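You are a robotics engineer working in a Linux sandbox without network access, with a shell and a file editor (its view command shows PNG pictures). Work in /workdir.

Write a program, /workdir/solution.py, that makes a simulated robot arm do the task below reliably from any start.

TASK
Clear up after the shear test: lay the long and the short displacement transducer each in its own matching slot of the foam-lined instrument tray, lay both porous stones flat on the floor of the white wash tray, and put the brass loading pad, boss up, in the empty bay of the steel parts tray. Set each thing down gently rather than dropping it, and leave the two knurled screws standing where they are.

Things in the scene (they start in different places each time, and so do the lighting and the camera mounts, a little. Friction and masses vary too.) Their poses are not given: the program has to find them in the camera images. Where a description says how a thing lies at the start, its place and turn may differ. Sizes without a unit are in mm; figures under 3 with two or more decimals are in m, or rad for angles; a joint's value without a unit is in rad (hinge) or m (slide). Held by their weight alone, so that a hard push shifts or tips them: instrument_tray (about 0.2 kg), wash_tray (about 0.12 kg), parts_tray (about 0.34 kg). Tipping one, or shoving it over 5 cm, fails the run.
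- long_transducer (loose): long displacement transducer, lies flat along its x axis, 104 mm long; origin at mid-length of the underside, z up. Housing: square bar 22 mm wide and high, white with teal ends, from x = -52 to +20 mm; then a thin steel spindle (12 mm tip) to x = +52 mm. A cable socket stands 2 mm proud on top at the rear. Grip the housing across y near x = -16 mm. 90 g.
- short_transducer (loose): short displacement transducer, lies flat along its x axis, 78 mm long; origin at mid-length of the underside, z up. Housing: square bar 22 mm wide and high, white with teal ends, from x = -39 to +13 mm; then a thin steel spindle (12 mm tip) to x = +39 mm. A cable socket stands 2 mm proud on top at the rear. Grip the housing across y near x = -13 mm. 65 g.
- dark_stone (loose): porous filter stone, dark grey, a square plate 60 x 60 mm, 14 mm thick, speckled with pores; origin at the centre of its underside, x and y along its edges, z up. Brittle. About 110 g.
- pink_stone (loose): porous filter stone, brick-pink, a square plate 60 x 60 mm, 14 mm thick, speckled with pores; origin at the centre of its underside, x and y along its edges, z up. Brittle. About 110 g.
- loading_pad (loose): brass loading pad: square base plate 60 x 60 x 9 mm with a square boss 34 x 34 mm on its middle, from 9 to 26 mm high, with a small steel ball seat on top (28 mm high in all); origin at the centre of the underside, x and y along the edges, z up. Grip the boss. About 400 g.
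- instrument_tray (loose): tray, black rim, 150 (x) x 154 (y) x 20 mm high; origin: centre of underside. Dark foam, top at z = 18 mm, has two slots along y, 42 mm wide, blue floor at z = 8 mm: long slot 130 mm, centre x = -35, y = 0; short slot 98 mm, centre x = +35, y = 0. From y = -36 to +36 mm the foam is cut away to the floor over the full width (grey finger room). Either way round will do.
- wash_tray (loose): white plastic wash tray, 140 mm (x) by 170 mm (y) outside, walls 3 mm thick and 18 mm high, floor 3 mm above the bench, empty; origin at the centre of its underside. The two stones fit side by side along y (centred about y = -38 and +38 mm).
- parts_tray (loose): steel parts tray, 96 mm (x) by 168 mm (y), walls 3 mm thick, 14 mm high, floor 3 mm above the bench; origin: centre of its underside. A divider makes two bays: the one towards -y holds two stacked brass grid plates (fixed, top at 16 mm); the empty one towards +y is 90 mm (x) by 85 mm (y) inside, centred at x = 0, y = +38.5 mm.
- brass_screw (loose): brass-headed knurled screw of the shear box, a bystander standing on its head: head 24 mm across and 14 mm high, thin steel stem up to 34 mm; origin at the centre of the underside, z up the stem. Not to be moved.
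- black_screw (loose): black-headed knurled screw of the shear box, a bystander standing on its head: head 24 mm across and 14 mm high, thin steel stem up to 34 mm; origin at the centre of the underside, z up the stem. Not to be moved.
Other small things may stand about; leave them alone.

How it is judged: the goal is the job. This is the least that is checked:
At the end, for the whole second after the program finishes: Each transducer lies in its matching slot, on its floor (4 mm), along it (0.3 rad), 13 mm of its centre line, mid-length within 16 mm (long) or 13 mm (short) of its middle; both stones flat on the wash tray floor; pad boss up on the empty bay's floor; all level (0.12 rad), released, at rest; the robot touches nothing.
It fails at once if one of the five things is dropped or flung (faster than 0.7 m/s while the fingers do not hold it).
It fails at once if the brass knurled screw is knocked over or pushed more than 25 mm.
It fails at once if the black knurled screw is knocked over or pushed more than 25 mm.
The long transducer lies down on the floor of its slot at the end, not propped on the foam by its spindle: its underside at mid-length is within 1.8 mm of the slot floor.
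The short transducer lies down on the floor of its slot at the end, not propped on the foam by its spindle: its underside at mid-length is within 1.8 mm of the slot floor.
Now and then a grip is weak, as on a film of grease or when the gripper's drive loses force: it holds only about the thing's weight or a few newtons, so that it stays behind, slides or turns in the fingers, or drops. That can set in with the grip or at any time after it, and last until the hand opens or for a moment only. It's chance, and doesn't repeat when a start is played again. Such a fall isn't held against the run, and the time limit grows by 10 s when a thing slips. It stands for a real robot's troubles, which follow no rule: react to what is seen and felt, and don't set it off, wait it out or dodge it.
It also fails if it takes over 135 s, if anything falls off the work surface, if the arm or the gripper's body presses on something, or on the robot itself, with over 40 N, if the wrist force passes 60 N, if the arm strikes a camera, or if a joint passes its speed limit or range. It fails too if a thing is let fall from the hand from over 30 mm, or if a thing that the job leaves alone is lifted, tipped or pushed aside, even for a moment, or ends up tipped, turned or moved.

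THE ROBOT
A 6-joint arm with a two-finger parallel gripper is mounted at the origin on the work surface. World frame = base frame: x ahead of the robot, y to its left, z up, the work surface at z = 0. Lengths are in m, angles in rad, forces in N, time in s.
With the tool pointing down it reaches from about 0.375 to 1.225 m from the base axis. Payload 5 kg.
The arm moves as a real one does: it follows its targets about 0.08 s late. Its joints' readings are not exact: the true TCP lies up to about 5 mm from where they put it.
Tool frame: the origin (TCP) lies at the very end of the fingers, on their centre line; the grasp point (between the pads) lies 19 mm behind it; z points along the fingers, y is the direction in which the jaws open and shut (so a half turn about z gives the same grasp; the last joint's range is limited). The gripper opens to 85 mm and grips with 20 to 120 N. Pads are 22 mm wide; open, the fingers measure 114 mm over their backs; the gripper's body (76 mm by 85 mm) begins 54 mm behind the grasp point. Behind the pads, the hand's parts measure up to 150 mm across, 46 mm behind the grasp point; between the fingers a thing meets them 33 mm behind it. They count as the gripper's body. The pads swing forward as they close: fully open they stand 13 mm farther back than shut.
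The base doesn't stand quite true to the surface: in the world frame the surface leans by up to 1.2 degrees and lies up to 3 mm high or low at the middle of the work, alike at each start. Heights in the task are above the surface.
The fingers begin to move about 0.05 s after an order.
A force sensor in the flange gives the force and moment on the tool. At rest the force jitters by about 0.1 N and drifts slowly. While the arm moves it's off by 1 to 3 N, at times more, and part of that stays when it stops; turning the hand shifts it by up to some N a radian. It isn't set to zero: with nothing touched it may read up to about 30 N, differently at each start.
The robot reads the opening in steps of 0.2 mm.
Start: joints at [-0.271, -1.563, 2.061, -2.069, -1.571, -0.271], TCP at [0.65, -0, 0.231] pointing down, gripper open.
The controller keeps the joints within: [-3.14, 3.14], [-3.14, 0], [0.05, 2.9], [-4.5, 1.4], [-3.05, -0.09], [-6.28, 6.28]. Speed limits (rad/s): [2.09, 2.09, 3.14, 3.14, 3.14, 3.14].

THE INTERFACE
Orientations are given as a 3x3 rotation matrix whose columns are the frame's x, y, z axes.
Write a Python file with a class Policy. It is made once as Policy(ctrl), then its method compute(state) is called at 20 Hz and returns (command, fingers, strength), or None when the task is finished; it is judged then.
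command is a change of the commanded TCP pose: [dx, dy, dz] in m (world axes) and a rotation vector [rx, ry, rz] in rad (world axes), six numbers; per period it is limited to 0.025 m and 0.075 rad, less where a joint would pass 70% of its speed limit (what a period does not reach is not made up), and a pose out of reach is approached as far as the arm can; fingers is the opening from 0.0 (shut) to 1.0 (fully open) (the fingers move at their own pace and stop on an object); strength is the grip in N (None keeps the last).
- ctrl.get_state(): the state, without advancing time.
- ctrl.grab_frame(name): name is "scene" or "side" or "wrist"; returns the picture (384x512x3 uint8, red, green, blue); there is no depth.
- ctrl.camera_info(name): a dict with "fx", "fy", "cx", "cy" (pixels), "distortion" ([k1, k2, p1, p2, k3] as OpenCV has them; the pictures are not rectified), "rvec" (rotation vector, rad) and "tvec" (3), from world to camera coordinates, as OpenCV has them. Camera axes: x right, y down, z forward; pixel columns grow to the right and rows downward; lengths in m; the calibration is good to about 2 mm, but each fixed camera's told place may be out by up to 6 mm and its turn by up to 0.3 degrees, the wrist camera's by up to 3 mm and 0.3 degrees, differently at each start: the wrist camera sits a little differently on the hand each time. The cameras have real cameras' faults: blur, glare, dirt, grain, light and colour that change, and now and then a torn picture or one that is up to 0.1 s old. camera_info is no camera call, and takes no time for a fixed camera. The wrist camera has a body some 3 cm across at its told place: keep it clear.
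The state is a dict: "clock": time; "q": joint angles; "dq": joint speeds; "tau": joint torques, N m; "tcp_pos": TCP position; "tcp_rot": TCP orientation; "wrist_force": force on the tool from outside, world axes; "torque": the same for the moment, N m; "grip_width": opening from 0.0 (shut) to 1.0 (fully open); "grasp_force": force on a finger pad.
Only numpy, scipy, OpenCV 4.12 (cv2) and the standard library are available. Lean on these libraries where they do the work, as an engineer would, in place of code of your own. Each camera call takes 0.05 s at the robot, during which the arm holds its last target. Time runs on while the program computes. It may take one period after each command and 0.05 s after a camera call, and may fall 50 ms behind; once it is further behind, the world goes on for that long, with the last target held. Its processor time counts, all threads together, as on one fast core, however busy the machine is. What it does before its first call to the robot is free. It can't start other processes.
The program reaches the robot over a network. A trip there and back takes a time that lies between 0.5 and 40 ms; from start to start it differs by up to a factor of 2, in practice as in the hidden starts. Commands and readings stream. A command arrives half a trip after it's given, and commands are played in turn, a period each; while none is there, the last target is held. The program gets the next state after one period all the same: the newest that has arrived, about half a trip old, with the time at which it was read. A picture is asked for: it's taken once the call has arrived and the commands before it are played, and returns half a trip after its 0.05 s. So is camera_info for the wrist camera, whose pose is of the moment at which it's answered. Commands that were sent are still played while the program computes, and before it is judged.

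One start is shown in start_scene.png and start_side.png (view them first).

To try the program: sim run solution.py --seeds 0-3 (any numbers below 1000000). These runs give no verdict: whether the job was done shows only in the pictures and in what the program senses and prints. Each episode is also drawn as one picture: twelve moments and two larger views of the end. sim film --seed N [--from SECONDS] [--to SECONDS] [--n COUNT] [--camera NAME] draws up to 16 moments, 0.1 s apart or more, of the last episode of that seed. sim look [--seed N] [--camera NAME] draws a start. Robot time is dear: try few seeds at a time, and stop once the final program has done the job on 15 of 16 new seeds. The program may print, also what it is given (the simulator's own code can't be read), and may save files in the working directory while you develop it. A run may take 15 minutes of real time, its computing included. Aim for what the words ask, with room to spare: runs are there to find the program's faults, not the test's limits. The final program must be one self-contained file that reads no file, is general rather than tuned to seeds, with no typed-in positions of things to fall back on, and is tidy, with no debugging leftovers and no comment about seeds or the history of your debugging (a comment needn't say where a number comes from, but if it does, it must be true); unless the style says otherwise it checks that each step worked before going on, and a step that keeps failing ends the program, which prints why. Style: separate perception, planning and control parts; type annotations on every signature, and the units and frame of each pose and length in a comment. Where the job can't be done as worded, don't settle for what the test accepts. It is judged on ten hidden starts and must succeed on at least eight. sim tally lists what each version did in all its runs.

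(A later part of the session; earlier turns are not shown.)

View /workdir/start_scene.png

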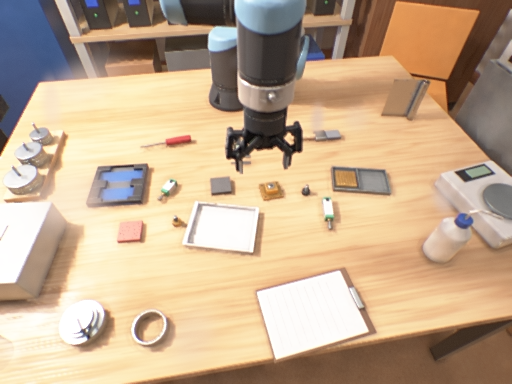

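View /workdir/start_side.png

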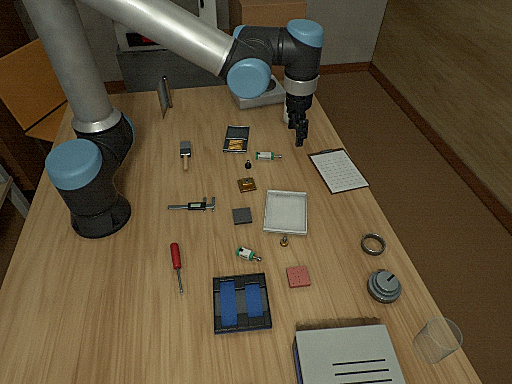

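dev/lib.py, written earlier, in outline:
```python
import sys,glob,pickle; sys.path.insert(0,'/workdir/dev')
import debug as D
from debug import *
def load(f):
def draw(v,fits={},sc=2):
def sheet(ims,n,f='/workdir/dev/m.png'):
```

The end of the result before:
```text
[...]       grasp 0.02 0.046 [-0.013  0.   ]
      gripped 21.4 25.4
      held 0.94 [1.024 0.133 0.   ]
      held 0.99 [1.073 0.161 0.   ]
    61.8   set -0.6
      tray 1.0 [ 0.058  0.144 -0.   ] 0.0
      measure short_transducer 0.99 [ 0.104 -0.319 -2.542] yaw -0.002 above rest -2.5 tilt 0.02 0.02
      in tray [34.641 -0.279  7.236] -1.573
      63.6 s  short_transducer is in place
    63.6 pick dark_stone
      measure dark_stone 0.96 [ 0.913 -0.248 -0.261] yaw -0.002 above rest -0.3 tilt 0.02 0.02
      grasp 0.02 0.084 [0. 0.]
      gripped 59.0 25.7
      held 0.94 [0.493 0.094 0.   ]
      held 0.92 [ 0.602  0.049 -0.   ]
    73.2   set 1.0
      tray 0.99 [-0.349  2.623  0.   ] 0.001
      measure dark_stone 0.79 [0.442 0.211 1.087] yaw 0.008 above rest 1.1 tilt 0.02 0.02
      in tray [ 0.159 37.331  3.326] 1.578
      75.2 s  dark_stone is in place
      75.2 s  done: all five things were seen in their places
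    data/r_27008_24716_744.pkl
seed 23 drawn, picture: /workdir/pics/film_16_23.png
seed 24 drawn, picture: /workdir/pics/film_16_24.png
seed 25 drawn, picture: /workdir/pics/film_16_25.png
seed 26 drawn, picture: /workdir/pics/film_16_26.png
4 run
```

```bash
cd /workdir; cat > dev/t8.py <<'E'
from lib import *
out=[]
for f,ts in [('data/r_26998_24715_388.pkl',(17,31)),('data/r_27008_24716_744.pkl',(34,39))]:
    R,V=load(f)
    out+=[draw(v,sc=2)[300:700,250:750] for v in V if ts[0]<v.t<ts[1] and v.w<.062]
print(len(out));trace(R,15.3,17);trace(R,35,39.4,2)
sheet(out,3,'dev/z.png')
D.dbg=lambda *a:0
out=[]
for f in ['data/r_26998_24715_388.pkl','data/r_26997_24714_911.pkl']:
    R,V=load(f);S=Scene(V[:6]);out+=[draw(v,S.poses,1) for v in V[:6]]
sheet(out,3)
E
python3 dev/t8.py
```

View /workdir/dev/z.png

View /workdir/dev/m.png

```text
5
15.32 z 15.5 tgt 15.5 F [ 9.  -4.5 -8.8] M [ 0.3  -0.24  0.42] w 55.7/53 g 0.0
15.37 z 15.5 tgt 15.5 F [ 8.8 -4.6 -8.8] M [ 0.31 -0.23  0.41] w 53.3/51 g 0.0
15.42 z 15.5 tgt 15.5 F [ 8.9 -4.  -9. ] M [ 0.31 -0.25  0.4 ] w 50.7/48 g 0.0
15.47 z 15.5 tgt 15.5 F [ 8.9 -4.6 -9. ] M [ 0.32 -0.22  0.39] w 48.2/46 g 0.0
15.52 z 15.5 tgt 15.5 F [ 9.1 -4.5 -8.9] M [ 0.32 -0.23  0.41] w 45.8/43 g 0.0
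15.57 z 15.5 tgt 15.5 F [ 8.7 -4.7 -8.8] M [ 0.32 -0.24  0.41] w 43.2/41 g 0.0
15.62 z 15.5 tgt 15.5 F [ 8.6 -4.4 -8.9] M [ 0.33 -0.22  0.4 ] w 40.6/38 g 0.0
15.67 z 15.5 tgt 15.5 F [ 8.7 -4.5 -8.8] M [ 0.31 -0.22  0.39] w 38.3/36 g 0.0
15.72 z 15.5 tgt 15.5 F [ 8.8 -4.5 -8.6] M [ 0.32 -0.23  0.41] w 35.7/33 g 0.0
15.77 z 15.6 tgt 15.5 F [ 7.9 -4.3 -7.5] M [0.31 0.08 0.39] w 33.4/31 g 15.7
15.82 z 15.7 tgt 15.5 F [ 8.2 -4.2 -6.7] M [ 0.54 -0.08  0.42] w 32.9/28 g 36.0
15.87 z 15.7 tgt 15.5 F [ 8.4 -4.5 -6.1] M [ 0.39 -0.09  0.4 ] w 32.9/0 g 36.1
15.92 z 15.7 tgt 15.5 F [ 8.3 -4.3 -6.1] M [ 0.39 -0.09  0.41] w 32.9/0 g 36.1
15.97 z 15.7 tgt 15.5 F [ 8.4 -4.6 -6.1] M [ 0.38 -0.1   0.4 ] w 32.9/0 g 36.1
16.02 z 15.7 tgt 15.5 F [ 8.5 -4.3 -6.1] M [ 0.39 -0.11  0.41] w 32.9/0 g 36.1
16.07 z 15.7 tgt 15.9 F [ 9. -5. -8.] M [ 0.25 -0.39  0.41] w 32.9/0 g 35.9
16.12 z 15.9 tgt 18.8 F [  9.   -4.9 -13.1] M [ 0.29 -0.32  0.41] w 32.9/0 g 35.3
16.17 z 17.2 tgt 23.4 F [  9.3  -5.2 -12.9] M [ 0.26 -0.25  0.42] w 32.9/0 g 33.7
16.22 z 20.5 tgt 28.1 F [  9.2  -3.9 -11.9] M [ 0.44 -0.13  0.42] w 32.9/0 g 29.4
16.27 z 24.9 tgt 32.7 F [  8.2  -4.7 -10.5] M [ 0.46 -0.12  0.42] w 32.9/0 g 22.2
16.32 z 29.7 tgt 37.4 F [ 9.1 -4.7 -8.2] M [ 0.32 -0.22  0.42] w 31.7/0 g 0.0
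16.37 z 34.5 tgt 42.0 F [ 9.4 -3.8 -8.8] M [ 0.32 -0.24  0.41] w 23.7/0 g 0.0
16.42 z 39.2 tgt 45.3 F [ 9.6 -4.6 -8.6] M [ 0.34 -0.24  0.43] w 15.7/0 g 0.0
16.47 z 43.1 tgt 47.1 F [ 8.7 -4.3 -8.3] M [ 0.34 -0.24  0.42] w 7.8/0 g 0.0
16.52 z 45.9 tgt 47.8 F [ 8.6 -4.5 -8.2] M [ 0.33 -0.23  0.41] w 0.7/0 g 0.0
16.57 z 47.4 tgt 48.3 F [ 8.5 -4.5 -8.4] M [ 0.33 -0.22  0.4 ] w 0.0/1 g 0.0
16.62 z 48.2 tgt 51.3 F [ 8.7 -4.3 -9.3] M [ 0.32 -0.24  0.41] w 0.7/1 g 0.0
16.67 z 49.9 tgt 55.6 F [  8.3  -4.  -10. ] M [ 0.34 -0.21  0.4 ] w 0.7/1 g 0.0
16.72 z 53.1 tgt 58.6 F [ 8.4 -4.5 -8.5] M [ 0.32 -0.21  0.4 ] w 0.7/1 g 0.0
16.77 z 56.5 tgt 59.1 F [ 8.4 -4.6 -8.3] M [ 0.34 -0.24  0.41] w 0.7/1 g 0.0
16.82 z 58.5 tgt 59.1 F [ 8.5 -4.4 -8.6] M [ 0.33 -0.26  0.38] w 0.7/1 g 0.0
16.87 z 59.1 tgt 59.1 F [ 8.9 -4.2 -8.9] M [ 0.33 -0.23  0.41] w 0.7/1 g 0.0
16.92 z 59.2 tgt 59.1 F [ 8.5 -4.3 -9.1] M [ 0.32 -0.24  0.39] w 0.7/1 g 0.0
35.04 z 18.5 tgt 26.0 F [  8.7  -4.7 -10.5] M [ 0.01 -0.46  0.2 ] w 59.0/0 g 27.1
35.14 z 27.9 tgt 35.3 F [  9.4  -4.7 -10.2] M [ 0.   -0.44  0.21] w 59.0/0 g 27.1
35.24 z 37.2 tgt 44.6 F [  8.3  -5.6 -10.4] M [-0.01 -0.44  0.21] w 59.0/0 g 27.1
35.34 z 45.4 tgt 47.8 F [ 8.3 -5.  -8.9] M [-0.   -0.45  0.22] w 59.0/0 g 27.1
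35.44 z 47.8 tgt 47.8 F [ 9.  -5.2 -9.8] M [-0.01 -0.45  0.21] w 59.0/0 g 27.1
35.62 z 47.7 tgt 47.8 F [ 9.  -5.1 -9.8] M [-0.   -0.43  0.22] w 59.0/0 g 27.1
35.72 z 47.7 tgt 47.7 F [ 9.1 -5.8 -9.8] M [-0.17 -0.53  0.2 ] w 59.0/0 g 27.1
35.82 z 47.7 tgt 47.5 F [10.2 -7.1 -9.5] M [-0.29 -0.55  0.22] w 59.0/0 g 27.1
35.92 z 47.5 tgt 47.2 F [ 9.7 -5.6 -8.3] M [-0.23 -0.52  0.2 ] w 59.0/0 g 27.1
36.02 z 47.1 tgt 46.8 F [ 9.9 -4.3 -9.1] M [-0.08 -0.42  0.16] w 59.0/0 g 27.1
36.12 z 46.7 tgt 46.5 F [ 8.9 -5.  -9.1] M [-0.08 -0.41  0.16] w 59.0/0 g 27.1
36.22 z 46.3 tgt 46.1 F [ 8.2 -4.8 -8.7] M [-0.09 -0.42  0.13] w 59.0/0 g 27.1
36.32 z 45.9 tgt 45.7 F [ 8.7 -6.  -9.9] M [-0.12 -0.4   0.1 ] w 59.0/0 g 27.1
36.42 z 45.5 tgt 45.3 F [  8.1  -5.3 -10. ] M [-0.14 -0.39  0.07] w 59.0/0 g 27.1
36.52 z 45.2 tgt 44.9 F [  8.2  -5.  -10. ] M [-0.16 -0.38  0.06] w 59.0/0 g 27.1
36.62 z 44.7 tgt 44.4 F [  8.6  -4.5 -10.5] M [-0.19 -0.35  0.02] w 59.0/0 g 27.1
36.72 z 44.2 tgt 44.0 F [  9.3  -4.2 -10.1] M [-0.2  -0.36  0.01] w 59.0/0 g 27.3
36.82 z 43.8 tgt 43.5 F [ 9.  -5.2 -9. ] M [-0.22 -0.33 -0.03] w 59.4/0 g 9.1
36.92 z 43.3 tgt 43.0 F [  8.1  -6.1 -10.2] M [-0.24 -0.33 -0.04] w 58.7/0 g 33.1
37.02 z 42.9 tgt 42.6 F [ 7.5 -6.2 -9.8] M [-0.25 -0.29 -0.09] w 58.7/0 g 33.1
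37.12 z 42.4 tgt 42.1 F [10.4 -5.2 -9.3] M [-0.28 -0.29 -0.09] w 58.7/0 g 33.1
37.22 z 41.9 tgt 41.6 F [ 9.1 -3.4 -7.3] M [-0.28 -0.28 -0.14] w 58.7/0 g 33.1
37.32 z 41.4 tgt 41.0 F [  7.4  -5.1 -10.5] M [-0.3  -0.25 -0.13] w 58.7/0 g 33.1
37.42 z 40.9 tgt 40.5 F [  8.8  -5.5 -10.2] M [-0.31 -0.23 -0.17] w 58.7/0 g 33.1
37.52 z 40.3 tgt 39.9 F [ 7.8 -4.3 -8.8] M [-0.3  -0.23 -0.17] w 58.7/0 g 33.1
37.62 z 39.8 tgt 39.5 F [ 9.4 -3.4 -9.7] M [-0.12 -0.24 -0.21] w 58.7/0 g 33.1
37.72 z 39.5 tgt 39.3 F [  9.3  -3.6 -10.7] M [-0.07 -0.28 -0.22] w 58.7/0 g 33.1
37.82 z 39.3 tgt 39.3 F [  8.7  -4.1 -10.2] M [-0.17 -0.27 -0.23] w 58.7/0 g 33.1
37.92 z 39.2 tgt 39.3 F [  8.4  -5.1 -10.2] M [-0.33 -0.22 -0.23] w 58.7/0 g 33.1
38.09 z 39.1 tgt 38.8 F [ 8.4 -5.3 -9.9] M [-0.35 -0.21 -0.24] w 58.7/0 g 33.1
38.19 z 37.1 tgt 31.0 F [ 8.3 -5.6 -8.5] M [-0.36 -0.23 -0.22] w 58.7/0 g 33.1
38.29 z 29.0 tgt 21.3 F [ 7.6 -5.3 -9.4] M [-0.33 -0.2  -0.21] w 58.7/0 g 33.1
38.39 z 19.2 tgt 11.5 F [  8.7  -4.9 -10.3] M [-0.35 -0.22 -0.24] w 58.7/0 g 33.1
38.49 z 9.5 tgt 3.7 F [  8.4  -5.  -11.2] M [-0.34 -0.23 -0.23] w 58.7/0 g 33.1
38.59 z 3.7 tgt 3.3 F [  8.4  -5.3 -10.7] M [-0.35 -0.2  -0.22] w 58.7/0 g 33.1
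38.69 z 3.0 tgt 3.3 F [ 8.8 -5.2 -9.2] M [-0.34 -0.22 -0.23] w 58.7/0 g 33.1
38.79 z 2.8 tgt 2.2 F [ 8.7 -4.5 -9.2] M [-0.34 -0.23 -0.23] w 58.7/0 g 33.1
38.89 z 1.9 tgt 1.1 F [ 8.3 -4.7 -9.2] M [-0.33 -0.21 -0.24] w 58.7/0 g 33.1
38.99 z 0.8 tgt -0.0 F [ 8.5 -4.4 -9.7] M [-0.34 -0.22 -0.24] w 58.7/0 g 33.1
39.09 z -0.3 tgt -1.1 F [ 8.7 -5.  -9.2] M [-0.34 -0.21 -0.23] w 58.7/0 g 33.1
39.19 z -1.4 tgt -2.2 F [ 9.1 -4.6 -9.6] M [-0.35 -0.23 -0.24] w 58.7/0 g 33.1
39.29 z -2.4 tgt -3.3 F [ 3.6 -8.8 11. ] M [-1.33  1.73 -0.21] w 58.7/0 g 35.2
39.39 z -2.1 tgt -2.0 F [ 8.6 -3.8 -6.7] M [-0.02 -0.27 -0.26] w 58.7/70 g 33.4
```

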